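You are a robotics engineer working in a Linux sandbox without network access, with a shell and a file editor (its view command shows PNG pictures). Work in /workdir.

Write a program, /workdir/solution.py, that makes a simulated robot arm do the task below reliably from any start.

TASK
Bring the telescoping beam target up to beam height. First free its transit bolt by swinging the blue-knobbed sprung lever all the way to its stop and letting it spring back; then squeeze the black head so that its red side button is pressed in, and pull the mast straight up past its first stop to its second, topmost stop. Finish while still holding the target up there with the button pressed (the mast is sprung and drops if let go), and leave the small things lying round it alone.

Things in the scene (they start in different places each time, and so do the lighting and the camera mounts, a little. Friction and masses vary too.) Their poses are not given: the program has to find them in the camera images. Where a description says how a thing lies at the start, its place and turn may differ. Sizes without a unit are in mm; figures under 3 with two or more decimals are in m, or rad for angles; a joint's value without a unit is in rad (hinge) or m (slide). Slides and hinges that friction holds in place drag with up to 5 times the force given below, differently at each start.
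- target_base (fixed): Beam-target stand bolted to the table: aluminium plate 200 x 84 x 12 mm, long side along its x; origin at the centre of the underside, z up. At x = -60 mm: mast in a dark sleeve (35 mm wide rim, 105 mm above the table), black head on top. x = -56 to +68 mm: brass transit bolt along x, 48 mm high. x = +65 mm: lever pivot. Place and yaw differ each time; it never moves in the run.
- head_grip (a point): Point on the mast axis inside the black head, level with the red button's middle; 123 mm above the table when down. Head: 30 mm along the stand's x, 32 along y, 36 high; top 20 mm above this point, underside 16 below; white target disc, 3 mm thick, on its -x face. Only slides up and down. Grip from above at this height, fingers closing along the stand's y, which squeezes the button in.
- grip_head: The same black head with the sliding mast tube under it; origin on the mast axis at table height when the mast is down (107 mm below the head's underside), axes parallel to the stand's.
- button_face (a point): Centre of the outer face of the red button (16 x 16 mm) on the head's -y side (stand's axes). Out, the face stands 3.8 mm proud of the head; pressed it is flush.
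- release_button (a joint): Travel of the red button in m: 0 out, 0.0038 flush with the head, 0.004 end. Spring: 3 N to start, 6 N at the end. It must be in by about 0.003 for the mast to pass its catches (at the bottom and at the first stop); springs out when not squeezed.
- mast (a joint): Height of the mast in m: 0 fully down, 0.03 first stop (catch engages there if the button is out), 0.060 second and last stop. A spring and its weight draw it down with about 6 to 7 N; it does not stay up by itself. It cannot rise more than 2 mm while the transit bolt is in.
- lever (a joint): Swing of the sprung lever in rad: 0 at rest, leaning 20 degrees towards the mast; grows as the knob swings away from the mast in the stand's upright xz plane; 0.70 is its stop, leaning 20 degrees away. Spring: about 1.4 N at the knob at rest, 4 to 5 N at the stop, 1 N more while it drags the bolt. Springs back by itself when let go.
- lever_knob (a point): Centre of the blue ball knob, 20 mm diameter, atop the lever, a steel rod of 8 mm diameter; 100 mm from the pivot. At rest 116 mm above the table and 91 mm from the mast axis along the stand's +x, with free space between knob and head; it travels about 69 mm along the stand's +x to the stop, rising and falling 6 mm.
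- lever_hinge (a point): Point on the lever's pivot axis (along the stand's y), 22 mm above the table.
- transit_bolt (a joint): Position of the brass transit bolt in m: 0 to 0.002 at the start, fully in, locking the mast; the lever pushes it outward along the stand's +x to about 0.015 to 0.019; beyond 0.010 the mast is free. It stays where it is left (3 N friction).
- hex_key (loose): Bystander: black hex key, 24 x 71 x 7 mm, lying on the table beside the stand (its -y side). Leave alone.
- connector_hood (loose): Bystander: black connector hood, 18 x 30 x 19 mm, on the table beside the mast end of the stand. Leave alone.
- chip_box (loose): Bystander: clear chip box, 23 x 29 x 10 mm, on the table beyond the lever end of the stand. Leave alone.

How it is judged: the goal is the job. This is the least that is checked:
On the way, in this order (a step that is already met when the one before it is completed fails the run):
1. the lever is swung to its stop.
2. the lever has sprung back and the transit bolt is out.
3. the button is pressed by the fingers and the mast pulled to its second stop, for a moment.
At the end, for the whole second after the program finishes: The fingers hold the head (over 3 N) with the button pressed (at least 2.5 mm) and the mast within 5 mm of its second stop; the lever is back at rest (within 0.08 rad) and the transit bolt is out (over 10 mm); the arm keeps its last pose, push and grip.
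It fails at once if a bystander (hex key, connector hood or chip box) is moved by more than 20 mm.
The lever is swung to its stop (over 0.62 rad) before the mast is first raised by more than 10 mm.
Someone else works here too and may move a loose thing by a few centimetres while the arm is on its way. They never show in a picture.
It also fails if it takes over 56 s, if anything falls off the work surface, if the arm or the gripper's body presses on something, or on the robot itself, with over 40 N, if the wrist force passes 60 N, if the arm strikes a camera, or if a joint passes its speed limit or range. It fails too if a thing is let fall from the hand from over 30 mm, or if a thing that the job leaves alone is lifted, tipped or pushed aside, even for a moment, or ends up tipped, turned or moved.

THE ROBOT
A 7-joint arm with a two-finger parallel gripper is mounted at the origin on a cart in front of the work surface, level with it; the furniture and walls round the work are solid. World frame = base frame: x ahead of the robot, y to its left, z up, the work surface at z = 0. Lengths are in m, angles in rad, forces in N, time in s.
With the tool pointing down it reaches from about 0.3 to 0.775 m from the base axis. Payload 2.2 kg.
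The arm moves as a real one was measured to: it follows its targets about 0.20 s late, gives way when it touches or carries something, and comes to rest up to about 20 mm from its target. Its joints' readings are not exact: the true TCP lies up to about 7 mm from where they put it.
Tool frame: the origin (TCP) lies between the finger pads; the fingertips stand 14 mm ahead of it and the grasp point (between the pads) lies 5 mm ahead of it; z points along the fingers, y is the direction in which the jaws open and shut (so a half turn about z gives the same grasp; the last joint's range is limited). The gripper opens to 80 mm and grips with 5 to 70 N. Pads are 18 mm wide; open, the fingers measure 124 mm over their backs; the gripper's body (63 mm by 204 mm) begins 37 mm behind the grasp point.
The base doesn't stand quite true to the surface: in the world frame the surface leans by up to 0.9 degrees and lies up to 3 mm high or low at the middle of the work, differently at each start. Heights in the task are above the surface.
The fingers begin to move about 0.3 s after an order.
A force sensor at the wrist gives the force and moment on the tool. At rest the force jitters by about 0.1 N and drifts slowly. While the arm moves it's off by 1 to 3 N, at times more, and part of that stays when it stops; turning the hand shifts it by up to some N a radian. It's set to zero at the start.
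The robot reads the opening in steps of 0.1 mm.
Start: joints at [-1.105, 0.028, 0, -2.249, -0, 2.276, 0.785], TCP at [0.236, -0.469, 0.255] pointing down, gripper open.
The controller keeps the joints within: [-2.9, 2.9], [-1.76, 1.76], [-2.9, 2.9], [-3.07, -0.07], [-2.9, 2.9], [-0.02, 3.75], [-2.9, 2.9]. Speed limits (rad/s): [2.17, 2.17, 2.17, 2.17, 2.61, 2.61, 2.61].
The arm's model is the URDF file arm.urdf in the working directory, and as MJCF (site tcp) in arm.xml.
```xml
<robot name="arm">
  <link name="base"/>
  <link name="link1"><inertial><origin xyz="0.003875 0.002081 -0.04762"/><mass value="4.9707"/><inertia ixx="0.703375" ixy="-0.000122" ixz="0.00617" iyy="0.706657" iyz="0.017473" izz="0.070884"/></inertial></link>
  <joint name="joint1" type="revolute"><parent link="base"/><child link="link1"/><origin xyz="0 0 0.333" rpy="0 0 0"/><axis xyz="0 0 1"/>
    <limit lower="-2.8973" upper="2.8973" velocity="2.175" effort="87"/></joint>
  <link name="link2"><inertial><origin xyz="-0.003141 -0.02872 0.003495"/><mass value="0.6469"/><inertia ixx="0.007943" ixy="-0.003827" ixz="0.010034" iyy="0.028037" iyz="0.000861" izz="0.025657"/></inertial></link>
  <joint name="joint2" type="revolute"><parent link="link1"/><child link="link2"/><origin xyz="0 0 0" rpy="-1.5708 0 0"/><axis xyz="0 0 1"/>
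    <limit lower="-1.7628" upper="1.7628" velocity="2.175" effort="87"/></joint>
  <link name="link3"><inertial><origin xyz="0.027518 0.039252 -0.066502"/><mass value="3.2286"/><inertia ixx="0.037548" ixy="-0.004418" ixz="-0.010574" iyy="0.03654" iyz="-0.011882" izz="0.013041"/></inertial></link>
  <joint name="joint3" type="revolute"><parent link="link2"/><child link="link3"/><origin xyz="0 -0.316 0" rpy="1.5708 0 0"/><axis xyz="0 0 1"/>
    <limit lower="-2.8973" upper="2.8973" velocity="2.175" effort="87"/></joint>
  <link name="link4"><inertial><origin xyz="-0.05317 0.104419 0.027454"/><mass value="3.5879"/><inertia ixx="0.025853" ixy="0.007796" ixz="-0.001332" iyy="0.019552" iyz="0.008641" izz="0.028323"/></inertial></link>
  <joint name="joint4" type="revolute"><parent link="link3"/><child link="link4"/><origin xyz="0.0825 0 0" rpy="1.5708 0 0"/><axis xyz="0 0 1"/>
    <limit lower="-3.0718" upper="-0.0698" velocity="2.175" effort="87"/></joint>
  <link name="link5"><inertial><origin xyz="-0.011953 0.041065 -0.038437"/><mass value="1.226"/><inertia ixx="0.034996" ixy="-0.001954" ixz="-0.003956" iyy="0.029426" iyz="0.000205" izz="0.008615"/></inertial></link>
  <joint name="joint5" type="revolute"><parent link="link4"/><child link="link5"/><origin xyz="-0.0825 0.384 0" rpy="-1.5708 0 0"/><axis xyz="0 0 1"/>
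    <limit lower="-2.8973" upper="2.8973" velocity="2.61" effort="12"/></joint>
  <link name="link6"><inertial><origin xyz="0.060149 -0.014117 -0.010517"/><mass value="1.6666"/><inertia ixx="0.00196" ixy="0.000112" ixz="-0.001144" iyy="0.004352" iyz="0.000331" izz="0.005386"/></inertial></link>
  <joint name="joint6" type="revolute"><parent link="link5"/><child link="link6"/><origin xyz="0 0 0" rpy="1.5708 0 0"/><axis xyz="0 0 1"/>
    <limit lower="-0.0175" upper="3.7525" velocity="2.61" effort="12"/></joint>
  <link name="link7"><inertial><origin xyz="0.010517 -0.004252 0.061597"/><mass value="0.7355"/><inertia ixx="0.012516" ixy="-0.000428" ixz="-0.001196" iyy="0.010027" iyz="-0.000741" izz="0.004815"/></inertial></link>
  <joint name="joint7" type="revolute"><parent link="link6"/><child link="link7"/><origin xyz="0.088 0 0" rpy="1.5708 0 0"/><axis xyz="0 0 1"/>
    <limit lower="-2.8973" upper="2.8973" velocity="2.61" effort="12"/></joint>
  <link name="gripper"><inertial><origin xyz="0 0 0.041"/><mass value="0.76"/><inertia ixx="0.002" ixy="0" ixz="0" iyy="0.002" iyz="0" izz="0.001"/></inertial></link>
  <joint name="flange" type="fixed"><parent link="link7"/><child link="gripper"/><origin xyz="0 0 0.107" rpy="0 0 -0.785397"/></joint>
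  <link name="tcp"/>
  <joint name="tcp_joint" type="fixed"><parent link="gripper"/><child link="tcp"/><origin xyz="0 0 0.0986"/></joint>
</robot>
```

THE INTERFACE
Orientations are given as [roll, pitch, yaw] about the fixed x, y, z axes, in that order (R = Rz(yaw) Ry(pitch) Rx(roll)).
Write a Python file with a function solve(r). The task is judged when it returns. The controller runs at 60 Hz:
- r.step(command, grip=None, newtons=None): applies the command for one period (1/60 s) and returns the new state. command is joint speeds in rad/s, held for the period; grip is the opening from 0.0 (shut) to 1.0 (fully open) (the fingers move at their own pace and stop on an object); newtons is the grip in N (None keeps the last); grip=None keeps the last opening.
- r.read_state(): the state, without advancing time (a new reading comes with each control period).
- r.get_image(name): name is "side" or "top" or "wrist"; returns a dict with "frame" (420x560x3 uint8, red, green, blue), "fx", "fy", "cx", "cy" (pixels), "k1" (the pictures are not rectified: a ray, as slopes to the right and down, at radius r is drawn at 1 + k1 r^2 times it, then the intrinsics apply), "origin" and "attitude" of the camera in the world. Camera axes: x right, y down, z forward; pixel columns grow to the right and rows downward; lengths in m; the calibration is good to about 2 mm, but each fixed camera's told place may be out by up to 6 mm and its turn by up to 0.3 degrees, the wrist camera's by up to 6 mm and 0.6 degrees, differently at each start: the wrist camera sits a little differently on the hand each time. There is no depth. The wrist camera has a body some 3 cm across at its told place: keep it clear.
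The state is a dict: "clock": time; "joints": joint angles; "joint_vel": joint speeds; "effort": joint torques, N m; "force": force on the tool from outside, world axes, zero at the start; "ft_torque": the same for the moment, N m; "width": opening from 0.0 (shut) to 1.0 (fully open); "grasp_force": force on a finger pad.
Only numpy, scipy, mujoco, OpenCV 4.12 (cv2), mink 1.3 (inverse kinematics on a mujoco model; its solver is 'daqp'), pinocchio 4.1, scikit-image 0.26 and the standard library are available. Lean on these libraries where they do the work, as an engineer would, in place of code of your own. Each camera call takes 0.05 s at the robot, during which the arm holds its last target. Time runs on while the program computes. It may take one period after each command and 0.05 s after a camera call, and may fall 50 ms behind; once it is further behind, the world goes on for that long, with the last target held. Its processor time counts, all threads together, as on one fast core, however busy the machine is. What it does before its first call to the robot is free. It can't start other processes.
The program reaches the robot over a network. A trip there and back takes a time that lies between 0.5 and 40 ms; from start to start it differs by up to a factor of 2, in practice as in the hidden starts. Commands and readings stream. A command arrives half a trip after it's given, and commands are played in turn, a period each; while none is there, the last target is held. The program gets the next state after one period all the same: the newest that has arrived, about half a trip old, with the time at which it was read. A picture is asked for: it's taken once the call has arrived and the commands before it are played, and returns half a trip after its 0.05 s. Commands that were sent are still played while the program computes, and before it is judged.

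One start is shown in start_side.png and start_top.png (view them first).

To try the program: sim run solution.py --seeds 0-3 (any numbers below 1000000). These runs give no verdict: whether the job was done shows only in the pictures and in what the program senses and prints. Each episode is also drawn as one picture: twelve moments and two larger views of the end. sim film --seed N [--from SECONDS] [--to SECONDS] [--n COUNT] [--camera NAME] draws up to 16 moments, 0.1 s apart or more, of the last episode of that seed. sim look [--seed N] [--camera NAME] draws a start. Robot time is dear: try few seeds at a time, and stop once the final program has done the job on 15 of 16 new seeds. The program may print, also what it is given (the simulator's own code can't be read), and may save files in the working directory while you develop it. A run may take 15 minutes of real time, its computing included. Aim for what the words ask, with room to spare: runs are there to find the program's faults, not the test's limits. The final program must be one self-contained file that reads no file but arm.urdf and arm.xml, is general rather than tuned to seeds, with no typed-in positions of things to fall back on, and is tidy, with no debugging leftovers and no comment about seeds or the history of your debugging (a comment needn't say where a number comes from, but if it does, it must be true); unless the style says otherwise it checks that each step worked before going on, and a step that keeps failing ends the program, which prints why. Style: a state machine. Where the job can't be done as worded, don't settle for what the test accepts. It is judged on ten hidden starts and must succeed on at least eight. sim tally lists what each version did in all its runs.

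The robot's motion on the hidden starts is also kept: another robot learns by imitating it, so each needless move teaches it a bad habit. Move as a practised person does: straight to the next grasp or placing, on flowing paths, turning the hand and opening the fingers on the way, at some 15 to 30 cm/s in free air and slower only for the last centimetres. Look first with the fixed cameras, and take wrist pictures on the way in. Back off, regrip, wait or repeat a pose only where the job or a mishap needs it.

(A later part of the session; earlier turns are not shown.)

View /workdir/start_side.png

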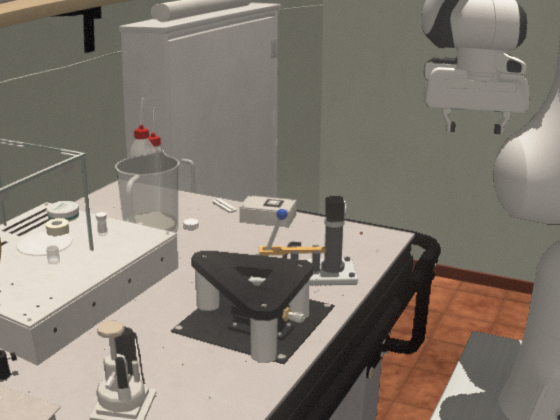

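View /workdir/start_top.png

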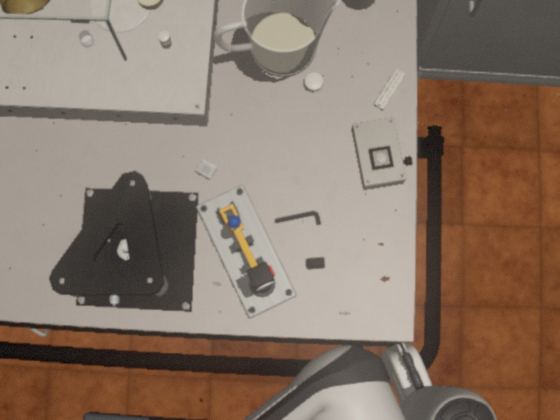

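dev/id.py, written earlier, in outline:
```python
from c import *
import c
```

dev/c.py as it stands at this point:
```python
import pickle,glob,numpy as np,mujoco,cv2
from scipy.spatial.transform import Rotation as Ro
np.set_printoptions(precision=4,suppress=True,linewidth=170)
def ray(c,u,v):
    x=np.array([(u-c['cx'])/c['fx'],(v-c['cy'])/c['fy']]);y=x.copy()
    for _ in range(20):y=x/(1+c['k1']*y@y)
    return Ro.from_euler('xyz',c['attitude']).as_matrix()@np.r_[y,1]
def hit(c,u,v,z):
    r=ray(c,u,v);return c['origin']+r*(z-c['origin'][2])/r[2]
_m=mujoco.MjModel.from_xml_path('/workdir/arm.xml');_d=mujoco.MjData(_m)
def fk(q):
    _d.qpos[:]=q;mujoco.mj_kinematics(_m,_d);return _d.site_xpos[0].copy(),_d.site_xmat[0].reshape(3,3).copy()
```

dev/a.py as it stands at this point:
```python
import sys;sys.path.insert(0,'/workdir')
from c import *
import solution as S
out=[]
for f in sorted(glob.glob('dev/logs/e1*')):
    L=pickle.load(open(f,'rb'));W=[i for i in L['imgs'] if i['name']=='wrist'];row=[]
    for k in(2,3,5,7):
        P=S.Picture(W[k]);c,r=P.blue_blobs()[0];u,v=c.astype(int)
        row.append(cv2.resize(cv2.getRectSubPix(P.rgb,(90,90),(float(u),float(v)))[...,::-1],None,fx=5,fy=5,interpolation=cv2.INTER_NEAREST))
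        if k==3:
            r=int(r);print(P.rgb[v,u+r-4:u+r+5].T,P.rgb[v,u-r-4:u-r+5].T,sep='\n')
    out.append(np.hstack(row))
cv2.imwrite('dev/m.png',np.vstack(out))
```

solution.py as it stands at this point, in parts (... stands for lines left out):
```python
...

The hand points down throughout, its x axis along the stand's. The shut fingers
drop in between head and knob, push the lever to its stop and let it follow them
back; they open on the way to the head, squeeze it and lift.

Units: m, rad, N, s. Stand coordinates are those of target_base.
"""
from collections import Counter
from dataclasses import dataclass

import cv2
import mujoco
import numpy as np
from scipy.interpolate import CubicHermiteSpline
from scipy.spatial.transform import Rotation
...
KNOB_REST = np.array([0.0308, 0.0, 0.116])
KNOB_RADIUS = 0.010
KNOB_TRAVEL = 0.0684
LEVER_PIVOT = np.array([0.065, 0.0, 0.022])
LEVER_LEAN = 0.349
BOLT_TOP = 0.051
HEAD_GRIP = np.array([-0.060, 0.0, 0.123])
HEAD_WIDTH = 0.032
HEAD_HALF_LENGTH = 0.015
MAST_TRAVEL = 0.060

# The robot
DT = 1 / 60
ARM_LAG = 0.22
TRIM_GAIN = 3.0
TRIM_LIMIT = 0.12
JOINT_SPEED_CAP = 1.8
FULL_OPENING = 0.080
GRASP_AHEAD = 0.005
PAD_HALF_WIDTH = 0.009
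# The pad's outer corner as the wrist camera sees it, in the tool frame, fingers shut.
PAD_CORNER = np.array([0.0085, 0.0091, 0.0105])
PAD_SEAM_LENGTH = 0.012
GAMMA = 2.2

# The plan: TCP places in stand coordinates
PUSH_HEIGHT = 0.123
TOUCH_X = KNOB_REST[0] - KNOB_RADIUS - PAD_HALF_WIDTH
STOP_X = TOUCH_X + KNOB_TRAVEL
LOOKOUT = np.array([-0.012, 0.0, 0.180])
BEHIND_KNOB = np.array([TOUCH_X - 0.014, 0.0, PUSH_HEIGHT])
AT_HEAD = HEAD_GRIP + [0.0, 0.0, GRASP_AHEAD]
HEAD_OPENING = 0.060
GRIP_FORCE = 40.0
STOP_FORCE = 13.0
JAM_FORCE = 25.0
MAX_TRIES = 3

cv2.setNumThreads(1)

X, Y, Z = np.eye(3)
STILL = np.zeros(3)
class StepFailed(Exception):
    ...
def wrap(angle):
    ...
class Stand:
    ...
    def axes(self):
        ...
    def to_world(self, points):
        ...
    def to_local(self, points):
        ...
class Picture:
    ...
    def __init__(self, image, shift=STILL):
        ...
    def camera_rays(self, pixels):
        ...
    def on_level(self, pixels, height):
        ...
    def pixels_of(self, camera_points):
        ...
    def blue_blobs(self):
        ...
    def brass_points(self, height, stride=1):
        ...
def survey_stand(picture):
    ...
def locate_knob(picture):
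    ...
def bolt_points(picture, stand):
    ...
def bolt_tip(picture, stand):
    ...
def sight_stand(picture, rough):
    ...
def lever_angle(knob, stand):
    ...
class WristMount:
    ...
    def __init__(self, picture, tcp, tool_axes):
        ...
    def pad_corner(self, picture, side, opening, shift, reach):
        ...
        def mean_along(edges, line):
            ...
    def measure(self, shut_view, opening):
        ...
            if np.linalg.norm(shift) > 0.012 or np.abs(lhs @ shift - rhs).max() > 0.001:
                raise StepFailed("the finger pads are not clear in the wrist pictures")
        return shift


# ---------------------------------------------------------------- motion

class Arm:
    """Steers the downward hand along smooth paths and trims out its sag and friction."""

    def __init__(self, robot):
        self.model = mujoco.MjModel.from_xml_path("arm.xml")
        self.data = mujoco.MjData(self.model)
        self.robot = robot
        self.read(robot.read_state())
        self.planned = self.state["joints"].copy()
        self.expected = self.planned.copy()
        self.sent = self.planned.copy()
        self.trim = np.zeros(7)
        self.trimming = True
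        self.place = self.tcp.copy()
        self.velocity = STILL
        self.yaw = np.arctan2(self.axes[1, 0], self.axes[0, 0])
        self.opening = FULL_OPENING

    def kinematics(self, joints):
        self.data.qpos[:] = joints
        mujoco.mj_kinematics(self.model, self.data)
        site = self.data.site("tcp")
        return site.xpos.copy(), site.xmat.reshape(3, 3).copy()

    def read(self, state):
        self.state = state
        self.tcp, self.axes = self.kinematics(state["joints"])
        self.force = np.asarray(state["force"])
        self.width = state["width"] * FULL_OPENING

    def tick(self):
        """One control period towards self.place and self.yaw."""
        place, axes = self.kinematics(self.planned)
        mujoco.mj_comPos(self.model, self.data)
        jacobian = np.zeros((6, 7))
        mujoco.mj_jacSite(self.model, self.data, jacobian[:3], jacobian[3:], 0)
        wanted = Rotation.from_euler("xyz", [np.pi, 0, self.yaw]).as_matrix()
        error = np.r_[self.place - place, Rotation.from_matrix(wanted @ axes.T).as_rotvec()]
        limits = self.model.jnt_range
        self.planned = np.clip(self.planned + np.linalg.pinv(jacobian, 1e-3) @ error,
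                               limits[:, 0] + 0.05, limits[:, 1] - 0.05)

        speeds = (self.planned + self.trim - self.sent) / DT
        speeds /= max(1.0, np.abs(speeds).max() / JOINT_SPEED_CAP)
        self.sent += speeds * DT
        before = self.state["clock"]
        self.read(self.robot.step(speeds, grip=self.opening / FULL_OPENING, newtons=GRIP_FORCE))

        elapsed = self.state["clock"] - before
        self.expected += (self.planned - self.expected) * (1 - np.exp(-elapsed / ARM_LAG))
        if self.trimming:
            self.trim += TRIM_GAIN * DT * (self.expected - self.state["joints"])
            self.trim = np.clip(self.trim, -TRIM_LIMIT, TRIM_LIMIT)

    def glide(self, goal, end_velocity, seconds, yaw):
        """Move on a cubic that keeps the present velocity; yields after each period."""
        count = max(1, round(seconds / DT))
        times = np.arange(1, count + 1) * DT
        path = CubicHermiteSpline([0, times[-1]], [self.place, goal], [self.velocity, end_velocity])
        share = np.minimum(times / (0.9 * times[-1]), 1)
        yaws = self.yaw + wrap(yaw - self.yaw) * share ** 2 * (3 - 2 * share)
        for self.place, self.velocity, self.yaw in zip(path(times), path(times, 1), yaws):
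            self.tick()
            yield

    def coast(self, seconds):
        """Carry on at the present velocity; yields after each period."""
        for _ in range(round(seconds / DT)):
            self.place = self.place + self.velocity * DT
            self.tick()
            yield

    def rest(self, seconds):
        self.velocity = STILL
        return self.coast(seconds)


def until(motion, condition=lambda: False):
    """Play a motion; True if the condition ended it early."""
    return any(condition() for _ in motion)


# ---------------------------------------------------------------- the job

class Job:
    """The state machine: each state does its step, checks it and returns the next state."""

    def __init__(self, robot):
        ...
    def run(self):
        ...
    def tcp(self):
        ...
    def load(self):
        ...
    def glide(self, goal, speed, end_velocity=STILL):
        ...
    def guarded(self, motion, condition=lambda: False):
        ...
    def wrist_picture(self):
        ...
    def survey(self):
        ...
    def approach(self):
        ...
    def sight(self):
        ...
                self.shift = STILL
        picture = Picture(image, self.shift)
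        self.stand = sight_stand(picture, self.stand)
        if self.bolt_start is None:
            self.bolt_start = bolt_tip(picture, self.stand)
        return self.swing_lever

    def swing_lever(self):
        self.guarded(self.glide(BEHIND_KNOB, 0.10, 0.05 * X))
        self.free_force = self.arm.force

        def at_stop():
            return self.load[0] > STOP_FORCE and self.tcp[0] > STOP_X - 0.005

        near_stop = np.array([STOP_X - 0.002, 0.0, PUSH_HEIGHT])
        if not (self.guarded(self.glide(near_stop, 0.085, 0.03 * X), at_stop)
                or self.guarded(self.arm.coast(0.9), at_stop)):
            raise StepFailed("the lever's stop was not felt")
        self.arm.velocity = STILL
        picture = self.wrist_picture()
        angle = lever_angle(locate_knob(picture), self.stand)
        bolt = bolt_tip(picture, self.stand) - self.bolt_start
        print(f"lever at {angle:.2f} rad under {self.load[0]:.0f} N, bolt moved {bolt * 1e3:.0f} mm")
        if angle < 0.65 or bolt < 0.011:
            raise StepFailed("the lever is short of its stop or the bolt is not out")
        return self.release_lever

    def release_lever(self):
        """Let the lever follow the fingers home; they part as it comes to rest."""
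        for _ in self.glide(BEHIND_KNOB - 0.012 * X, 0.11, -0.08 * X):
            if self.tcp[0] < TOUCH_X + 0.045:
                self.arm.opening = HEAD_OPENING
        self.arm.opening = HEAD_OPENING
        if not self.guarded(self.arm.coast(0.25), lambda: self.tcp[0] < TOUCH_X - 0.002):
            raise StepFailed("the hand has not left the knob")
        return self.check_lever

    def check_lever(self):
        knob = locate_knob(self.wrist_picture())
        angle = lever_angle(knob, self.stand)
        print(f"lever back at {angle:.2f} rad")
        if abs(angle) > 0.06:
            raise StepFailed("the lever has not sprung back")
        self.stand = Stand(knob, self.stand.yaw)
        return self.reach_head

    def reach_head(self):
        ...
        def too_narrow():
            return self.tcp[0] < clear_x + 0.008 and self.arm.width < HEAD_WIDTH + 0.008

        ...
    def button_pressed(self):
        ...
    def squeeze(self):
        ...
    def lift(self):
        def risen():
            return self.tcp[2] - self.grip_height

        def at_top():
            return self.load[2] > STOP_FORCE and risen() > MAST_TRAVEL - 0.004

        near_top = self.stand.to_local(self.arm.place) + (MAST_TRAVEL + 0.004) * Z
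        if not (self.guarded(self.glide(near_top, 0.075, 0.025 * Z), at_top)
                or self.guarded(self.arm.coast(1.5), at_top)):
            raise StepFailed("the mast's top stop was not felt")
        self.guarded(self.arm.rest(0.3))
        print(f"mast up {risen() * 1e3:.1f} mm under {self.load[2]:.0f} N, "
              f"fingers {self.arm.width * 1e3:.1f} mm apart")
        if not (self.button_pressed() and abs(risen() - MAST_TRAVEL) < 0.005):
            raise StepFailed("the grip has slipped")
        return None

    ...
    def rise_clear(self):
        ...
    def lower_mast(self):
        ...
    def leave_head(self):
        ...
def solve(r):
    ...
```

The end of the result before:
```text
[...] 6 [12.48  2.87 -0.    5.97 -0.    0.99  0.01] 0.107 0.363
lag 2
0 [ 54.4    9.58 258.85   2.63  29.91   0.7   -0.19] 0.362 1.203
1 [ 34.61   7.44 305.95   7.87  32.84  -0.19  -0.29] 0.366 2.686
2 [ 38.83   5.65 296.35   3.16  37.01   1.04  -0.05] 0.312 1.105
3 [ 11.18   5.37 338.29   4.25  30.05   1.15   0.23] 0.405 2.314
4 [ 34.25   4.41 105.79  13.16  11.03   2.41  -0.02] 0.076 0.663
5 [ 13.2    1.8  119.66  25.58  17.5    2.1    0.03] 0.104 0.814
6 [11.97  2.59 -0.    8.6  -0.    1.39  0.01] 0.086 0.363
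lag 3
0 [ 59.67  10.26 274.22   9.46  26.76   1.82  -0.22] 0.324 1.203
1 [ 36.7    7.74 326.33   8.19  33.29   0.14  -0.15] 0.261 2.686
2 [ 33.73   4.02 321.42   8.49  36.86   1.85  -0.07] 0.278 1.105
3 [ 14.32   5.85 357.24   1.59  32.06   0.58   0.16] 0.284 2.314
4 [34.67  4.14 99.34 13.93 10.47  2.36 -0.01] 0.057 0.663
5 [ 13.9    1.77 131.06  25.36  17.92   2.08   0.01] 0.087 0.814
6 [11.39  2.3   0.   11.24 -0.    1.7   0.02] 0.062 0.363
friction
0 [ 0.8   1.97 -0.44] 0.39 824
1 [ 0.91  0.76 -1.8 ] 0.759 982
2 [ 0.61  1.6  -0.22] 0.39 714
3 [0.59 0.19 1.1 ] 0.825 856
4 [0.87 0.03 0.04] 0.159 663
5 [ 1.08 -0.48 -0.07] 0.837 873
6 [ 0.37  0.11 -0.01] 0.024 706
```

```bash
cd /workdir; cat > dev/id2.py <<'E'
from id import *
D=[load(f) for f in sorted(glob.glob('dev/logs/*.pkl'))]
for lag in(3,4,5,6):
    A=[];b=[]
    for d in D:
        E=np.roll(d['T'],lag,0)-d['q'];ok=d['ok'].copy();ok&=np.roll(ok,3);ok[:8]=0;JJ=d['J']
        f=lambda s,x:np.einsum('nij,ni->nj',JJ[:,s],np.einsum('nij,nj->ni',JJ[:,s],x))
        X=np.concatenate([E[:,:,None]*np.eye(7),-d['v'][:,:,None]*np.eye(7),np.stack([f(slice(0,3),E),f(slice(3,6),E),-f(slice(0,3),d['v']),-f(slice(3,6),d['v'])],2)],2)
        A.append(X[ok].reshape(-1,18));b.append((d['e']-d['G'])[ok].ravel())
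    A=np.vstack(A);b=np.hstack(b);x=np.linalg.lstsq(A,b,rcond=None)[0];print(lag,x.round(1),(A@x-b).reshape(-1,7).std(0))
for j in range(7):
  for d in D:
    acc=np.gradient(d['v'],d['t'],axis=0);r=d['e']-d['G']-np.einsum('nij,nj->ni',d['M'],acc)
    ok=(np.abs(d['v'][:,j])>.01)&(np.linalg.norm(d['F'][:,:3],axis=1)<2.6)
    A=np.c_[np.sign(d['v'][:,j]),d['v'][:,j],np.ones(len(r))][ok];b=r[ok,j];x=np.linalg.lstsq(A,b,rcond=None)[0];print(j,x.round(2),(A@x-b).std().round(3),len(b))
d=D[2];acc=np.gradient(d['v'],d['t'],axis=0);r=d['e']-d['G']-np.einsum('nij,nj->ni',d['M'],acc)
for n in range(0,200,6):print(d['v'][n].round(2),r[n].round(2))
E
python3 dev/id2.py
```

```text
3 [ 52.7  37.9  41.5  16.8  37.4  25.9  13.   10.8   8.2   9.4   5.7   4.6   2.    2.4 336.9   7.1  34.6   1.1] [0.3601 0.2791 0.2928 0.3309 0.1271 0.2612 0.0685]
4 [ 52.5  38.9  40.   18.8  38.   26.8  13.6   8.6   7.9   6.8   5.9   4.4   2.    2.3 351.5   6.2  34.2   0.8] [0.3252 0.1696 0.2688 0.2175 0.105  0.2471 0.0613]
5 [ 51.4  39.   37.9  19.8  38.5  27.6  14.    6.    7.5   4.1   5.6   4.1   2.    2.2 365.7   5.3  33.5   0.5] [0.3367 0.1444 0.2778 0.1715 0.0891 0.236  0.0648]
6 [ 49.4  38.3  35.2  19.5  39.   28.4  14.3   3.2   6.7   1.3   5.    3.8   1.9   2.  378.6   4.5  32.3   0.3] [0.3847 0.2449 0.3148 0.2486 0.083  0.2281 0.0735]
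0 [0.15 1.45 0.15] 0.129 125
0 [0.46 1.37 0.46] 0.139 108
0 [ 0.78  1.41 -0.51] 0.284 353
1 [-0.51  0.34 -0.51] 0.12 159
1 [ 1.02  0.5  -1.95] 0.147 134
1 [ 0.89  1.25 -2.18] 0.364 358
2 [ 0.67  0.76 -0.31] 0.115 143
2 [0.66 1.12 0.18] 0.126 126
2 [ 0.64  0.76 -0.27] 0.298 327
3 [0.88 0.18 1.36] 0.089 126
3 [0.87 0.21 1.43] 0.098 113
3 [ 0.86 -0.06  1.35] 0.357 367
4 [ 0.4  0.2 -0.4] 0.013 133
4 [ 0.42  0.13 -0.42] 0.012 105
4 [0.81 0.25 0.  ] 0.019 217
5 [ 0.61 -0.09  0.37] 0.014 115
5 [ 0.61 -0.08  0.39] 0.018 104
5 [ 0.58 -0.2   0.45] 0.128 355
6 [ 0.36  0.34 -0.  ] 0.017 132
6 [ 0.37  0.12 -0.  ] 0.024 144
6 [ 0.36  0.15 -0.01] 0.017 273
[-0. -0.  0.  0. -0.  0. -0.] [-0.38 -1.09 -0.39  1.01 -0.    0.28  0.01]
[ 0.  0.  0.  0. -0. -0. -0.] [-0.01 -1.3   0.    0.79 -0.01  0.7  -0.  ]
[ 0.   -0.    0.02 -0.   -0.    0.   -0.  ] [ 0.37 -1.51  0.25  0.72 -0.09  0.73 -0.26]
[ 0.04  0.    0.08 -0.01  0.   -0.   -0.06] [ 0.55 -1.74  0.38  0.61 -0.14  0.86 -0.41]
[ 0.12 -0.    0.14 -0.03 -0.    0.01 -0.13] [ 0.6  -2.02  0.47  0.62 -0.15  1.   -0.41]
[ 0.19 -0.    0.19 -0.05  0.    0.06 -0.18] [ 0.54 -2.12  0.42  0.62 -0.16  0.97 -0.42]
[ 0.25  0.    0.23 -0.06 -0.    0.08 -0.22] [ 0.63 -2.26  0.49  0.57 -0.23  0.99 -0.41]
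[ 0.28 -0.    0.25 -0.06  0.    0.09 -0.25] [ 0.66 -1.98  0.52  0.56 -0.32  1.   -0.42]
[ 0.28 -0.    0.26 -0.04  0.    0.08 -0.27] [ 0.3  -1.48  0.18  0.64 -0.48  1.01 -0.42]
[ 0.27  0.    0.26 -0.02  0.    0.07 -0.28] [ 0.72 -0.8   0.56  0.55 -0.76  0.99 -0.41]
[ 0.25  0.04  0.25 -0.   -0.04  0.09 -0.26] [ 0.51 -0.85  0.42  1.78 -0.86  1.02 -0.41]
[ 0.24  0.12  0.24  0.04 -0.1   0.09 -0.22] [ 0.53 -0.81  0.43  2.2  -0.85  1.01 -0.41]
[ 0.22  0.23  0.22  0.16 -0.14  0.07 -0.16] [ 0.5  -0.85  0.39  2.25 -0.85  1.02 -0.42]
[ 0.21  0.34  0.2   0.27 -0.17  0.04 -0.09] [ 0.6  -0.74  0.51  2.12 -0.85  1.01 -0.4 ]
[ 0.21  0.42  0.16  0.36 -0.19  0.02 -0.03] [ 0.49 -0.87  0.45  2.18 -0.86  1.02 -0.39]
[ 0.2   0.46  0.12  0.39 -0.18  0.02  0.  ] [ 0.43 -0.76  0.42  2.09 -0.86  1.   -0.2 ]
[ 0.19  0.47  0.07  0.38 -0.14  0.03 -0.  ] [ 0.38 -0.76  0.39  2.1  -0.82  0.99  0.22]
[ 0.17  0.44  0.02  0.33 -0.12  0.05  0.1 ] [ 0.31 -0.97  0.39  2.13 -0.82  1.    0.39]
[ 0.07  0.31  0.    0.17 -0.09  0.09  0.13] [ 0.33 -0.95  0.14  2.11 -0.81  0.98  0.35]
[ 0.01  0.2   0.    0.08 -0.07  0.11  0.07] [ 0.17 -0.99 -0.2   2.02 -0.82  0.97  0.36]
[ 0.    0.16  0.    0.   -0.09  0.16  0.  ] [-0.65 -0.7  -0.99  1.   -0.84  0.98  0.34]
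[-0.    0.18 -0.01 -0.01 -0.12  0.2  -0.  ] [-0.53 -1.08 -0.88  0.43 -0.83  0.98  0.09]
[ 0.    0.18 -0.02 -0.06 -0.14  0.24 -0.  ] [-0.56 -0.79 -0.93  0.3  -0.83  0.97 -0.21]
[-0.    0.17 -0.02 -0.06 -0.12  0.22 -0.01] [-0.36 -0.88 -0.89  0.29 -0.83  0.97 -0.37]
[ 0.    0.14 -0.   -0.   -0.06  0.12 -0.02] [ 0.08 -1.3  -0.76  0.76 -0.82  1.02 -0.38]
[ 0.02  0.05 -0.    0.01 -0.02  0.04 -0.03] [ 0.35 -1.04 -0.57  2.02 -0.82  0.99 -0.38]
[ 0.06  0.04 -0.    0.12 -0.    0.   -0.  ] [ 0.29 -0.87 -0.79  1.88 -0.83  0.46 -0.38]
[ 0.11  0.09 -0.    0.24 -0.   -0.01 -0.  ] [ 0.43 -1.15 -0.8   2.14 -0.83 -0.2  -0.31]
[ 0.14  0.16 -0.02  0.37 -0.02 -0.19  0.  ] [ 1.14 -0.87 -0.1   2.33 -0.8  -0.09 -0.21]
[ 0.12  0.17 -0.05  0.42 -0.02 -0.32 -0.  ] [ 1.05  0.67 -0.32  2.32 -0.77  0.33 -0.15]
[ 0.11  0.22 -0.04  0.47 -0.02 -0.3   0.  ] [ 1.    1.06 -0.42  2.05 -0.79  0.28 -0.04]
[ 0.11  0.29 -0.03  0.48 -0.02 -0.25 -0.  ] [ 0.94  0.88 -0.48  2.09 -0.79  0.27  0.07]
[ 0.1   0.33 -0.03  0.46 -0.02 -0.18 -0.  ] [ 0.8   0.88 -0.59  2.08 -0.77  0.27  0.2 ]
[ 0.07  0.32 -0.02  0.4  -0.02 -0.12  0.  ] [ 0.57  0.74 -0.71  2.13 -0.79  0.27  0.32]
```

```bash
cd /workdir; python3 - <<'E'
s=open('solution.py').read()
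s=s.replace('''ARM_LAG = 0.22
TRIM_GAIN = 3.0
TRIM_LIMIT = 0.12
JOINT_SPEED_CAP = 1.8
''','''START_JOINTS = np.array([-1.105, 0.028, 0.0, -2.249, 0.0, 2.276, 0.785])
JOINT_SPEED_CAP = 1.8
# How the arm follows its targets: springs and dampers at the joints and at the tool,
# joint friction, a steady torque error and a delay.
JOINT_STIFFNESS = np.diag([40.0, 30, 50, 25, 35, 25, 10])
JOINT_DAMPING = np.diag([4.0, 6, 5, 5, 3, 2, 1])
TOOL_STIFFNESS = np.diag([400.0, 400, 400, 15, 15, 15])
TOOL_DAMPING = np.diag([37.0, 37, 37, 2, 2, 2])
JOINT_FRICTION = np.array([0.6, 0.95, 0.6, 0.87, 0.8, 0.6, 0.37])
JOINT_SAG = np.array([0.0, -2.0, 0.0, 1.38, 0.0, 0.39, 0.0])
ARM_DELAY = 0.12
LEAD_SMOOTHING = 0.04
TRIM_GAIN = 1.5
TRIM_LIMIT = 0.05
''')
s=s.replace("PUSH_HEIGHT = 0.123","PUSH_HEIGHT = 0.120")
s=s.replace("STOP_FORCE = 13.0\n","LEVER_FORCE = 4.0\nMAST_FORCE = 6.5\nSTOP_FORCE = 11.0\n")
s=s.replace("from collections import Counter","from collections import Counter, deque")
a=s.index("class Arm:");b=s.index("    def kinematics")
s=s[:a]+'''class Arm:
    """Steers the downward hand along smooth paths, leading its lag, friction and load."""

    def __init__(self, robot):
        self.model = mujoco.MjModel.from_xml_path("arm.xml")
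        self.data = mujoco.MjData(self.model)
        self.robot = robot
        self.read(robot.read_state())
        self.planned = np.array(self.state["joints"])
        self.planned_speed = np.zeros(7)
        self.history = deque([(self.state["clock"], self.planned)], maxlen=30)
        self.sent = START_JOINTS.copy()
        self.lead = self.sent - self.planned
        self.trim = np.zeros(7)
        self.trimming = True
        self.place = self.tcp.copy()
        self.velocity = STILL
        self.push = STILL
        self.yaw = np.arctan2(self.axes[1, 0], self.axes[0, 0])
        self.tilt = self.axes @ self.downward().T
        self.opening = FULL_OPENING

    def downward(self):
        return Rotation.from_euler("xyz", [np.pi, 0, self.yaw]).as_matrix()

'''+s[b:]
s=s.replace("        self.tilt = self.axes @ self.downward().T\n","").replace('''    def downward(self):
        return Rotation.from_euler("xyz", [np.pi, 0, self.yaw]).as_matrix()

''','')
a=s.index("    def tick(self)");b=s.index("    def glide(self, goal, end_velocity")
s=s[:a]+'''    def plan_joints(self):
        """Advance the planned joints to self.place and self.yaw; returns the Jacobian."""
        place, axes = self.kinematics(self.planned)
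        mujoco.mj_comPos(self.model, self.data)
        jacobian = np.zeros((6, 7))
        mujoco.mj_jacSite(self.model, self.data, jacobian[:3], jacobian[3:], 0)
        wanted = Rotation.from_euler("xyz", [np.pi, 0, self.yaw]).as_matrix()
        turn = Rotation.from_matrix(wanted @ axes.T).as_rotvec()
        turn[:2] *= 0.1  # level out gently
        move = np.linalg.pinv(jacobian, 1e-3) @ np.r_[self.place - place, turn]
        limits = self.model.jnt_range
        self.planned = np.clip(self.planned + move, limits[:, 0] + 0.15, limits[:, 1] - 0.15)
        return jacobian

    def lead_needed(self, jacobian, speed):
        """How far the target must stand ahead of the arm to move it so and exert self.push."""
        self.data.qvel[:] = 0
        self.data.qacc[:] = np.clip((speed - self.planned_speed) / DT, -3, 3)
        inertial = np.zeros(7)
        mujoco.mj_comVel(self.model, self.data)
        mujoco.mj_rne(self.model, self.data, 1, inertial)
        torque = (inertial + JOINT_SAG + JOINT_FRICTION * np.tanh(speed / 0.02)
                  + (JOINT_DAMPING + jacobian.T @ TOOL_DAMPING @ jacobian) @ speed
                  + jacobian[:3].T @ self.push)
        return np.linalg.solve(JOINT_STIFFNESS + jacobian.T @ TOOL_STIFFNESS @ jacobian, torque)

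    def tick(self):
        """One control period."""
        before = self.planned
        jacobian = self.plan_joints()
        speed = (self.planned - before) / DT
        self.lead += (self.lead_needed(jacobian, speed) - self.lead) * DT / (DT + LEAD_SMOOTHING)
        self.planned_speed = speed

        command = (self.planned + self.lead + self.trim - self.sent) / DT
        command /= max(1.0, np.abs(command).max() / JOINT_SPEED_CAP)
        self.sent += command * DT
        self.read(self.robot.step(command, grip=self.opening / FULL_OPENING, newtons=GRIP_FORCE))

        self.history.append((self.state["clock"], self.planned))
        if self.trimming:
            due = self.state["clock"] - ARM_DELAY
            expected = min(self.history, key=lambda entry: abs(entry[0] - due))[1]
            self.trim += TRIM_GAIN * DT * (expected - self.state["joints"])
            self.trim = np.clip(self.trim, -TRIM_LIMIT, TRIM_LIMIT)

'''+s[b:]
s=s.replace('''        self.data = mujoco.MjData(self.model)
''','''        self.model.opt.gravity[:] = 0
        self.data = mujoco.MjData(self.model)
''').replace("        self.data.qvel[:] = 0\n","")
s=s.replace('''    def rest(self, seconds):
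        self.velocity = STILL
        return self.coast(seconds)
''','''    def rest(self, seconds):
        self.velocity = STILL
        return self.coast(seconds)

    def pushing(self, motion, force, rate):
        """A motion during which the push goes over to `force` at `rate` newtons a second."""
        for _ in motion:
            gap = force - self.push
            self.push = self.push + gap * min(1.0, rate * DT / (np.linalg.norm(gap) + 1e-9))
            yield
''')
a=s.index("    def swing_lever(self)");b=s.index("        picture = self.wrist_picture()\n        angle")
s=s[:a]+'''    def swing_lever(self):
        arm, outward = self.arm, self.stand.axes[:, 0]
        self.guarded(self.glide(BEHIND_KNOB, 0.10, 0.06 * X))
        self.free_force = arm.force
        arm.trimming = False

        def at_stop():
            return self.load[0] > STOP_FORCE and self.tcp[0] > STOP_X - 0.004

        swing = self.glide(np.array([STOP_X, 0.0, PUSH_HEIGHT]), 0.085)
        self.guarded(arm.pushing(swing, LEVER_FORCE * outward, 8))
        if not self.guarded(arm.pushing(arm.rest(1.2), 22 * outward, 25), at_stop):
            raise StepFailed("the lever's stop was not felt")
'''+s[b:]
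a=s.index("        for _ in self.glide(BEHIND_KNOB - 0.012");b=s.index("    def check_lever")
s=s[:a]+'''        arm = self.arm
        for _ in arm.pushing(self.glide(BEHIND_KNOB, 0.095, -0.09 * X), STILL, 60):
            if self.stand.to_local(arm.place)[0] < TOUCH_X + 0.040:
                arm.opening = HEAD_OPENING
        arm.trimming = True
        if not self.guarded(arm.coast(0.15), lambda: self.tcp[0] < TOUCH_X - 0.002):
            raise StepFailed("the hand has not left the knob")
        return self.check_lever

'''+s[b:]
a=s.index("        near_top = ");b=s.index("        print(f\"mast up")
s=s[:a]+'''        arm = self.arm
        top = self.stand.to_local(arm.place)
        top[2] = self.grip_height + MAST_TRAVEL
        self.guarded(arm.pushing(self.glide(top, 0.07), MAST_FORCE * Z, 40))
        if not self.guarded(arm.pushing(arm.rest(1.2), 22 * Z, 20), at_top):
            raise StepFailed("the mast's top stop was not felt")
        self.guarded(arm.rest(0.25))
'''+s[b:]
s=s.replace("self.tcp[0] < clear_x + 0.008 and self.arm.width < HEAD_WIDTH + 0.008","self.tcp[0] < clear_x + 0.010 and self.arm.width < HEAD_WIDTH")
open('solution.py','w').write(s)
E
cat > dev/ls.py <<'E'
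"local stand-in for the arm's dynamics with crude 1-D lever and mast"
import sys;sys.path.insert(0,'/workdir')
from c import *
import solution as S
from collections import deque
class Fake:
    def __init__(s,st,delay=4,fs=1.,drag=1.,ks=1.):
        s.m=m=mujoco.MjModel.from_xml_path('/workdir/arm.xml');m.opt.gravity[:]=0;m.opt.timestep=1/600;m.dof_frictionloss[:]=S.JOINT_FRICTION*fs;m.dof_damping[:]=[1.2,.8,.8,.1,.2,0,.15];m.dof_solimp[:,:2]=.99
        s.d=mujoco.MjData(m);s.T=S.START_JOINTS.copy();s.d.qpos[:]=s.T;s.Q=deque([s.T.copy()]*delay);s.G=deque([1.]*19);s.g=1.;s.w=.08;s.st=st;s.F=np.zeros(3);s.hold=None;s.rows=[];s.drag=drag;s.ks=ks
        for _ in range(30):s.adv()
        s.d.time=0;s.rows=[]
    def adv(s):
        m,d=s.m,s.d;s.Q.append(s.T.copy());T=s.Q.popleft();s.G.append(s.g);g=s.G.popleft()
        for _ in range(10):
            mujoco.mj_step1(m,d);J=np.zeros((6,7));mujoco.mj_jacSite(m,d,J[:3],J[3:],0);p=s.st.to_local(d.site_xpos[0]);v=J[:3]@d.qvel@s.st.axes;F=np.zeros(3)
            if p[2]<.135 and p[0]>S.TOUCH_X: F[0]=-(1.4+(p[0]-S.TOUCH_X)*40+s.drag*(v[0]>0)+max(0,p[0]-S.STOP_X)*1e4)
            if s.hold is not None:
                e=p-s.hold;F=-np.r_[e[:2]*1e4+v[:2]*50,np.clip(e[2]*1e4,-50,6.5)+max(0,e[2]-.06)*1e4]
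            s.F=s.st.axes@F
            d.qfrc_applied[:]=s.ks*(S.JOINT_STIFFNESS+J.T@S.TOOL_STIFFNESS@J)@(T-d.qpos)-(S.JOINT_DAMPING+J.T@S.TOOL_DAMPING@J)@d.qvel-S.JOINT_SAG+J[:3].T@s.F
            mujoco.mj_step2(m,d)
        s.w+=np.clip(g*.08-s.w,-.1/60,.1/60)
        if p[0]<-.045 and p[2]<.2 and abs(p[1])<.02 and s.w<.0316 and (p[2]<.14 or s.hold is not None):
            s.w=.0316
            if s.hold is None:s.hold=p
        s.rows.append((d.time,p,np.linalg.norm(v),-F,s.w,np.degrees(Ro.from_matrix(d.site_xmat[0].reshape(3,3)@Ro.from_euler('xyz',[np.pi,0,s.st.yaw]).as_matrix().T).as_rotvec()),s.st.to_local(fk(s.T)[0])))
    def read_state(s):return dict(clock=s.d.time,joints=s.d.qpos.copy(),joint_vel=s.d.qvel.copy(),force=s.F.copy(),width=s.w/.08,grasp_force=40.*(s.hold is not None))
    def step(s,c,grip=None,newtons=None):s.T=s.T+c/60;s.g=grip;s.adv();return s.read_state()
    def get_image(s,n):
        for _ in range(4):s.adv()
def run(st,**k):
    r=Fake(st,**k);S.Picture=lambda *a:None
    S.survey_stand=lambda p:S.Stand(st.knob+[.008,-.008,0],st.yaw+.04);S.sight_stand=lambda p,q:st
    class M:
        def __init__(s,*a):pass
        def measure(s,*a):return np.zeros(3)
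    S.WristMount=M
    P=lambda:r.rows[-1][1]
    S.locate_knob=lambda p:st.to_world(S.KNOB_REST+S.X*np.clip(P()[0]-S.TOUCH_X,0,1));S.bolt_tip=lambda p,s:.068+.019*(P()[0]>.05)
    S.solve(r);return r
if __name__=='__main__':
    r=run(S.Stand(np.array([.556,-.294,.117]),-.18))
    for t,p,v,F,w,rot,T in r.rows[::5]:print('%.2f'%t,(T*1e3).round(),(p*1e3).round(1),'%.2f'%v,F.round(1),round(w*1e3),rot.round(1))
    d=0
    for lag in (3,4,5):
        L=pickle.load(open(sorted(glob.glob('dev/logs/e1*'))[0],'rb'));f=Fake(S.Stand(np.array([2,2,2.]),0),delay=lag);E=[];ir={i['row'] for i in L['imgs']}
        for n,s in enumerate(L['rows']):
            if n in ir and n:f.get_image(0)
            E.append(fk(f.step(s['cmd'],1.)['joints'])[0]-fk(s['joints'])[0])
        print(lag,np.sqrt(np.mean(np.square(E),0))*1e3)
E
python3 dev/ls.py
```

```text
lever at 0.70 rad under 11 N, bolt moved 19 mm
lever back at 0.00 rad
mast up 60.1 mm under 8 N, fingers 31.6 mm apart
done: holding the target at its top stop
0.02 [-253. -229.  253.] [-253.4 -228.9  249.5] 0.00 [-0. -0. -0.] 80 [  0.3   0.4 -53. ]
0.10 [-253. -229.  253.] [-253.4 -228.9  249.5] 0.00 [-0. -0. -0.] 80 [  0.3   0.4 -53. ]
0.18 [-251. -223.  256.] [-253.4 -228.9  249.5] 0.00 [-0. -0. -0.] 80 [  0.3   0.4 -53. ]
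0.27 [-243. -214.  256.] [-253.1 -228.6  249.4] 0.02 [-0. -0. -0.] 80 [  0.3   0.4 -52.9]
0.35 [-233. -205.  255.] [-249.9 -226.3  249. ] 0.08 [-0. -0. -0.] 80 [  0.2   0.3 -52. ]
0.43 [-222. -195.  254.] [-242.9 -220.3  248.2] 0.14 [-0. -0. -0.] 80 [  0.2   0.2 -50.1]
0.52 [-208. -184.  251.] [-232.9 -211.1  247.2] 0.19 [-0. -0. -0.] 73 [  0.1   0.1 -47.4]
0.60 [-191. -173.  247.] [-220.5 -199.6  246.2] 0.22 [-0. -0. -0.] 65 [  0.1   0.  -44.1]
0.68 [-173. -162.  245.] [-206.7 -186.6  245.5] 0.24 [-0. -0. -0.] 57 [  0.1  -0.  -40.4]
0.77 [-155. -148.  243.] [-191.9 -172.6  244.7] 0.25 [-0. -0. -0.] 48 [  0.1  -0.1 -36.4]
0.85 [-137. -134.  240.] [-176.6 -158.   243.1] 0.26 [-0. -0. -0.] 40 [  0.1  -0.1 -32.2]
0.93 [-119. -119.  236.] [-160.4 -143.2  241.1] 0.27 [-0. -0. -0.] 32 [ -0.   -0.1 -27.8]
1.02 [-101. -105.  232.] [-143.5 -128.3  238.6] 0.28 [-0. -0. -0.] 23 [ -0.1  -0.1 -23.5]
1.10 [-83. -90. 228.] [-126.1 -113.5  235.6] 0.28 [-0. -0. -0.] 15 [ -0.1  -0.  -19.2]
1.18 [-66. -77. 223.] [-108.7  -98.8  232.1] 0.27 [-0. -0. -0.] 7 [ -0.1  -0.  -15.1]
1.27 [-51. -64. 218.] [-91.6 -84.5 228.2] 0.27 [-0. -0. -0.] 0 [ -0.1   0.  -11.2]
1.35 [-36. -52. 213.] [-75.3 -70.9 223.8] 0.25 [-0. -0. -0.] 0 [-0.1  0.1 -7.8]
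1.43 [-24. -42. 207.] [-59.9 -58.2 218.9] 0.24 [-0. -0. -0.] 0 [-0.   0.1 -4.7]
1.52 [-13. -33. 201.] [-45.8 -46.7 213.6] 0.22 [-0. -0. -0.] 0 [-0.   0.1 -2.3]
1.60 [ -5. -26. 195.] [-33.3 -36.7 207.7] 0.19 [-0. -0. -0.] 0 [-0.1  0.1 -0.4]
1.68 [ -1. -22. 188.] [-23.  -28.5 201.3] 0.16 [-0. -0. -0.] 0 [-0.1  0.1  0.7]
1.77 [  1. -21. 180.] [-15.  -22.4 194.4] 0.13 [-0. -0. -0.] 0 [-0.1  0.1  0.8]
1.85 [ -1. -23. 174.] [ -9.6 -18.3 186.9] 0.11 [-0. -0. -0.] 0 [-0.1  0.1  0.6]
1.93 [ -2. -21. 169.] [ -7.1 -16.9 179. ] 0.09 [-0. -0. -0.] 0 [-0.1  0.2  0.5]
2.02 [ -7. -15. 157.] [ -6.9 -17.5 172.1] 0.08 [-0. -0. -0.] 0 [0.  0.2 0.4]
2.10 [-10. -11. 147.] [ -7.2 -17.9 165.3] 0.09 [-0. -0. -0.] 0 [0.  0.2 0.3]
2.18 [-11.  -8. 138.] [ -8.6 -16.2 156.5] 0.12 [-0. -0. -0.] 0 [ 0.   0.1 -0. ]
2.27 [-10.  -5. 131.] [-10.5 -12.9 146.5] 0.13 [-0. -0. -0.] 0 [-0.1  0.1 -0.3]
2.35 [ -7.  -4. 126.] [-11.9  -9.1 136.8] 0.12 [-0. -0. -0.] 0 [-0.1  0.  -0.6]
2.43 [  3.  -5. 126.] [-11.8  -5.7 129. ] 0.09 [-0. -0. -0.] 0 [-0.1  0.  -0.8]
2.52 [ 11.  -5. 131.] [-10.1  -3.2 124.1] 0.06 [-0. -0. -0.] 0 [-0.2 -0.  -0.8]
2.60 [ 21.  -5. 128.] [ -5.   -2.1 123.4] 0.08 [-0. -0. -0.] 0 [-0.2 -0.2 -0.6]
2.68 [ 31.  -5. 127.] [  2.4  -2.1 125.2] 0.10 [-0. -0. -0.] 0 [-0.2 -0.2 -0.5]
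2.77 [ 42.  -6. 127.] [ 11.5  -2.4 127.2] 0.12 [-0. -0. -0.] 0 [-0.2 -0.2 -0.4]
2.85 [ 53.  -6. 128.] [ 20.4  -2.5 128. ] 0.11 [ 2.7 -0.  -0. ] 0 [-0.1 -0.1 -0.4]
2.93 [ 64.  -6. 128.] [ 29.7  -2.8 128.1] 0.12 [ 3.1 -0.  -0. ] 0 [-0.1  0.  -0.4]
3.02 [ 74.  -5. 129.] [ 39.5  -3.1 127.9] 0.12 [ 3.5 -0.  -0. ] 0 [-0.   0.  -0.4]
3.10 [ 82.  -5. 130.] [ 49.4  -3.2 127.6] 0.12 [ 3.9 -0.  -0. ] 0 [-0.  -0.  -0.4]
3.18 [ 88.  -5. 130.] [ 58.6  -3.2 127.5] 0.10 [ 4.3 -0.  -0. ] 0 [ 0.  -0.  -0.4]
3.27 [ 91.  -5. 131.] [ 66.6  -3.1 127.3] 0.09 [ 4.6 -0.  -0. ] 0 [ 0.1 -0.  -0.4]
3.35 [ 93.  -4. 132.] [ 72.9  -3.1 127. ] 0.06 [ 4.8 -0.  -0. ] 0 [ 0.2  0.  -0.3]
3.43 [ 91.  -4. 133.] [ 77.2  -3.1 126.8] 0.04 [ 5. -0. -0.] 0 [ 0.2  0.1 -0.3]
3.52 [ 87.  -4. 134.] [ 79.3  -3.2 126.5] 0.01 [ 5.1 -0.  -0. ] 0 [ 0.3  0.1 -0.3]
3.60 [ 88.  -3. 135.] [ 79.4  -3.3 126.4] 0.00 [ 5.1 -0.  -0. ] 0 [ 0.3  0.1 -0.3]
3.68 [ 91.  -2. 136.] [ 79.4  -3.3 126.4] 0.00 [ 5.1 -0.  -0. ] 0 [ 0.3  0.1 -0.3]
3.77 [ 94.  -2. 137.] [ 79.5  -3.3 126.5] 0.01 [ 5.1 -0.  -0. ] 0 [ 0.3  0.1 -0.3]
3.85 [ 96.  -1. 137.] [ 80.4  -3.4 126.9] 0.01 [ 7.1 -0.  -0. ] 0 [ 0.2 -0.1 -0.3]
3.93 [ 99.  -1. 138.] [ 80.6  -3.3 127. ] 0.00 [ 8.8 -0.  -0. ] 0 [ 0.2 -0.2 -0.3]
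4.02 [102.  -0. 139.] [ 80.8  -3.3 127.1] 0.00 [10.7 -0.  -0. ] 0 [ 0.2 -0.2 -0.3]
4.10 [103.  -0. 139.] [ 80.9  -3.2 127.2] 0.00 [12.6 -0.  -0. ] 0 [ 0.1 -0.3 -0.3]
4.18 [ 92.  -1. 142.] [ 81.   -3.2 127.3] 0.00 [13.2 -0.  -0. ] 0 [ 0.1 -0.3 -0.3]
4.27 [ 77.  -1. 141.] [ 80.9  -3.2 127.5] 0.01 [10.8 -0.  -0. ] 0 [ 0.1 -0.3 -0.3]
4.35 [ 60.  -2. 139.] [ 79.6  -2.9 128.1] 0.03 [ 4.1 -0.  -0. ] 0 [-0.1 -0.7 -0.2]
4.43 [ 42.  -2. 137.] [ 73.6  -2.4 127.9] 0.11 [ 3.9 -0.  -0. ] 0 [-0.1 -0.6 -0.2]
4.52 [ 29.  -2. 137.] [ 62.   -2.4 126.4] 0.16 [ 3.4 -0.  -0. ] 0 [-0.1 -0.1 -0.3]
4.60 [ 17.  -2. 136.] [ 48.2  -3.2 124.7] 0.17 [ 2.9 -0.  -0. ] 0 [-0.   0.3 -0.3]
4.68 [  6.  -2. 136.] [ 35.   -4.2 123.7] 0.15 [ 2.3 -0.  -0. ] 0 [-0.   0.5 -0.4]
4.77 [ -3.  -2. 136.] [ 22.8  -4.7 123.5] 0.14 [ 1.8 -0.  -0. ] 0 [-0.1  0.5 -0.4]
4.85 [-12.  -2. 136.] [ 11.9  -4.7 123.7] 0.12 [ 1.4 -0.  -0. ] 2 [-0.1  0.4 -0.4]
4.93 [-18.  -2. 135.] [  2.8  -4.2 124.4] 0.10 [-0. -0. -0.] 10 [-0.1  0.3 -0.4]
5.02 [-21.  -2. 135.] [ -5.2  -3.7 124.9] 0.09 [-0. -0. -0.] 18 [-0.2  0.2 -0.4]
5.10 [-26.  -2. 136.] [-11.9  -3.3 125.3] 0.07 [-0. -0. -0.] 27 [-0.2  0.1 -0.4]
5.18 [-32.  -1. 136.] [-16.7  -3.  125.8] 0.05 [-0. -0. -0.] 35 [-0.3  0.1 -0.4]
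5.27 [-38.  -1. 136.] [-21.5  -2.5 126. ] 0.06 [-0. -0. -0.] 43 [-0.3  0.1 -0.3]
5.35 [-44.  -1. 137.] [-26.8  -2.  126.1] 0.07 [-0. -0. -0.] 52 [-0.2  0.1 -0.3]
5.43 [-49.  -1. 137.] [-32.5  -1.7 126.2] 0.07 [-0. -0. -0.] 60 [-0.2  0.1 -0.2]
5.52 [-54.  -0. 138.] [-38.2  -1.5 126.4] 0.07 [-0. -0. -0.] 60 [-0.1  0.  -0.2]
5.60 [-57.  -0. 138.] [-43.6  -1.5 126.9] 0.06 [-0. -0. -0.] 60 [-0.1  0.  -0.2]
5.68 [-60.  -0. 138.] [-48.5  -1.4 127.6] 0.05 [-0. -0. -0.] 60 [-0.   0.  -0.2]
5.77 [-61.  -1. 138.] [-52.5  -1.4 128.3] 0.04 [-0. -0. -0.] 60 [-0.   0.  -0.1]
5.85 [-60.  -1. 138.] [-55.5  -1.3 128.8] 0.03 [-0. -0. -0.] 60 [-0.   0.  -0.1]
5.93 [-57.  -1. 135.] [-57.3  -1.2 129.2] 0.01 [-0. -0. -0.] 60 [-0.1  0.1 -0.1]
6.02 [-55.  -1. 135.] [-57.6  -1.  129.3] 0.00 [-0. -0. -0.] 60 [-0.1  0.1 -0.1]
6.10 [-55.  -1. 135.] [-57.6  -1.  129.3] 0.00 [-0. -0. -0.] 60 [-0.1  0.1 -0.1]
6.18 [-55.  -1. 135.] [-57.5  -1.  129.3] 0.00 [-0. -0. -0.] 60 [-0.1  0.1 -0.1]
6.27 [-56.  -1. 134.] [-57.5  -1.  129.3] 0.00 [-0. -0. -0.] 58 [-0.1  0.1 -0.1]
6.35 [-56.  -1. 134.] [-57.5  -1.  129.3] 0.00 [-0. -0. -0.] 50 [-0.1  0.1 -0.1]
6.43 [-56.  -1. 134.] [-57.5  -0.9 129.3] 0.00 [-0. -0. -0.] 42 [-0.1  0.1 -0.1]
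6.52 [-56.  -1. 134.] [-57.5  -0.9 129.3] 0.00 [-0. -0. -0.] 33 [-0.1  0.1 -0.1]
6.60 [-58.  -0. 142.] [-57.5  -0.9 129.3] 0.00 [ 0.   0.1 -0. ] 32 [-0.1  0.1 -0.1]
6.68 [-58.   0. 156.] [-57.5  -0.9 129.4] 0.01 [0.6 0.1 1.1] 32 [-0.1  0.1 -0.1]
6.77 [-58.  -0. 168.] [-57.6  -0.8 130.6] 0.02 [-0.4  1.5  6.5] 32 [-0.   0.1 -0.1]
6.85 [-58.  -0. 178.] [-57.6  -0.9 134.3] 0.07 [-0.4  0.5  6.5] 32 [ 0.1  0.  -0.1]
6.93 [-57.  -0. 187.] [-57.6  -0.9 141.6] 0.10 [-0.5  0.5  6.5] 32 [ 0.1 -0.1 -0.1]
7.02 [-57.  -1. 195.] [-57.6  -0.9 151.3] 0.12 [-0.4  0.6  6.5] 32 [ 0.1 -0.1 -0. ]
7.10 [-56.  -1. 203.] [-57.6  -0.9 161.8] 0.12 [-0.3  0.7  6.5] 32 [ 0.1 -0.1 -0. ]
7.18 [-56.  -1. 208.] [-57.6  -0.8 171.8] 0.11 [-0.3  0.7  6.5] 32 [ 0.  -0.1 -0. ]
7.27 [-56.  -1. 212.] [-57.6  -0.8 180.3] 0.09 [-0.4  0.8  6.5] 32 [ 0.  -0.1 -0. ]
7.35 [-56.  -1. 212.] [-57.6  -0.8 186.8] 0.06 [-0.5  0.8  6.5] 32 [-0.  -0.2  0. ]
7.43 [-56.  -1. 208.] [-57.8  -0.7 190.3] 0.01 [-3.2  1.9 16.9] 32 [-0.  -0.1 -0. ]
7.52 [-55.  -1. 208.] [-58.   -0.6 189.3] 0.01 [-4.2  2.8  6.5] 32 [ 0.1 -0.  -0. ]
7.60 [-55.  -1. 208.] [-57.7  -0.8 189.4] 0.00 [-1.4  1.3  7.5] 32 [ 0.1 -0.1 -0. ]
7.68 [-55.  -1. 208.] [-57.7  -0.8 189.4] 0.00 [-1.4  1.2  7.5] 32 [ 0.1 -0.1 -0. ]
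3 [3.4572 2.3656 1.3096]
4 [2.147  1.7693 0.8322]
5 [0.8814 1.5467 0.5102]
```

```bash
cd /workdir; python3 - <<'E'
s=open('solution.py').read()
s=s.replace("ARM_DELAY = 0.12\n","")
s=s.replace("deque([(self.state[\"clock\"], self.planned)], maxlen=30)","deque(maxlen=14)")
a=s.index("        self.history.append");b=s.index("            self.trim = np.clip")
s=s[:a]+'''        self.history.append((self.place, self.planned))
        if self.trimming:  # against the nearest recent point of the path, as lateness is no error
            _, expected = min(self.history, key=lambda entry: np.linalg.norm(entry[0] - self.tcp))
            self.trim += TRIM_GAIN * DT * (expected - self.state["joints"])
'''+s[b:]
open('solution.py','w').write(s)
E
cat > dev/tune.py <<'E'
from ls import *
import io,contextlib
def ev(name):
    print(name)
    for st,k in[((.556,-.294,-.18),dict(delay=5)),((.567,-.198,.79),dict(delay=6)),((.47,-.25,.1),dict(delay=5,fs=1.25,drag=5)),((.5,-.35,.25),dict(delay=7,fs=.8,ks=1.1))]:
        o=io.StringIO()
        with contextlib.redirect_stdout(o):r=run(S.Stand(np.array([st[0],st[1],.117]),st[2]),**k)
        P=np.array([x[1] for x in r.rows]);c=(P[:,0]>S.TOUCH_X)&(P[:,2]<.14)
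        print('  z',(P[c,2].min()*1e3).round(1),(P[c,2].max()*1e3).round(1),'y',(P[c,1].min()*1e3).round(1),(P[c,1].max()*1e3).round(1),'grip',((r.hold-S.AT_HEAD)*1e3).round(1),'T %.2f'%r.rows[-1][0],'w@head',[round(x[4]*1e3) for x in r.rows if x[1][0]<-.036 and x[1][2]<.14][0],'F',r.rows[-1][3].round(1),'fail' in o.getvalue())
if __name__=='__main__':
  for g in(0,1.5,3):
    S.TRIM_GAIN=g;ev(g)
E
python3 dev/tune.py
```

```text
0
  z 117.4 121.7 y -1.4 0.8 grip [-1.6 -0.2  0.4] T 7.63 w@head 60 F [-0.   0.7  7.2] False
  z 118.9 121.0 y -1.7 0.8 grip [-0.6  0.2  0.5] T 7.88 w@head 60 F [0.  1.  7.2] False
  z 116.9 122.9 y -1.2 1.5 grip [0.4 0.7 0.1] T 7.53 w@head 60 F [-2.4  1.2  9.1] False
  z 119.0 121.4 y -1.4 0.9 grip [-1.9  1.1  1.8] T 7.17 w@head 60 F [ 0.8 -0.7  7.5] False
1.5
  z 117.2 121.6 y -1.2 1.2 grip [-2.2 -0.1  0.9] T 7.65 w@head 60 F [1.  0.8 6.7] False
  z 118.8 120.9 y -0.8 1.9 grip [-1.2 -0.1  0.5] T 7.92 w@head 60 F [0.6 1.  6.9] False
  z 116.2 122.1 y -1.5 1.2 grip [ 0.5 -0.   0.6] T 7.53 w@head 60 F [-2.4  1.3  9.1] False
  z 118.8 121.1 y 0.3 2.9 grip [-1.7  1.   1.3] T 7.20 w@head 60 F [ 1.4 -1.1  6.5] False
3
  z 117.6 122.2 y -0.0 2.4 grip [-1.8 -0.1  1.2] T 7.68 w@head 60 F [1.8 0.8 7. ] False
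  z 119.5 121.7 y -0.3 2.2 grip [-0.  -0.8 -0. ] T 7.85 w@head 60 F [0.  1.9 6.5] False
  z 115.9 121.5 y 0.3 3.1 grip [ 0.6 -0.2  0.8] T 8.03 w@head 60 F [ 0.7 -1.4 13.6] False
  z 118.6 121.1 y 1.1 3.5 grip [0.1 0.9 0.9] T 7.17 w@head 60 F [ 1.1 -0.6  6.5] False
```

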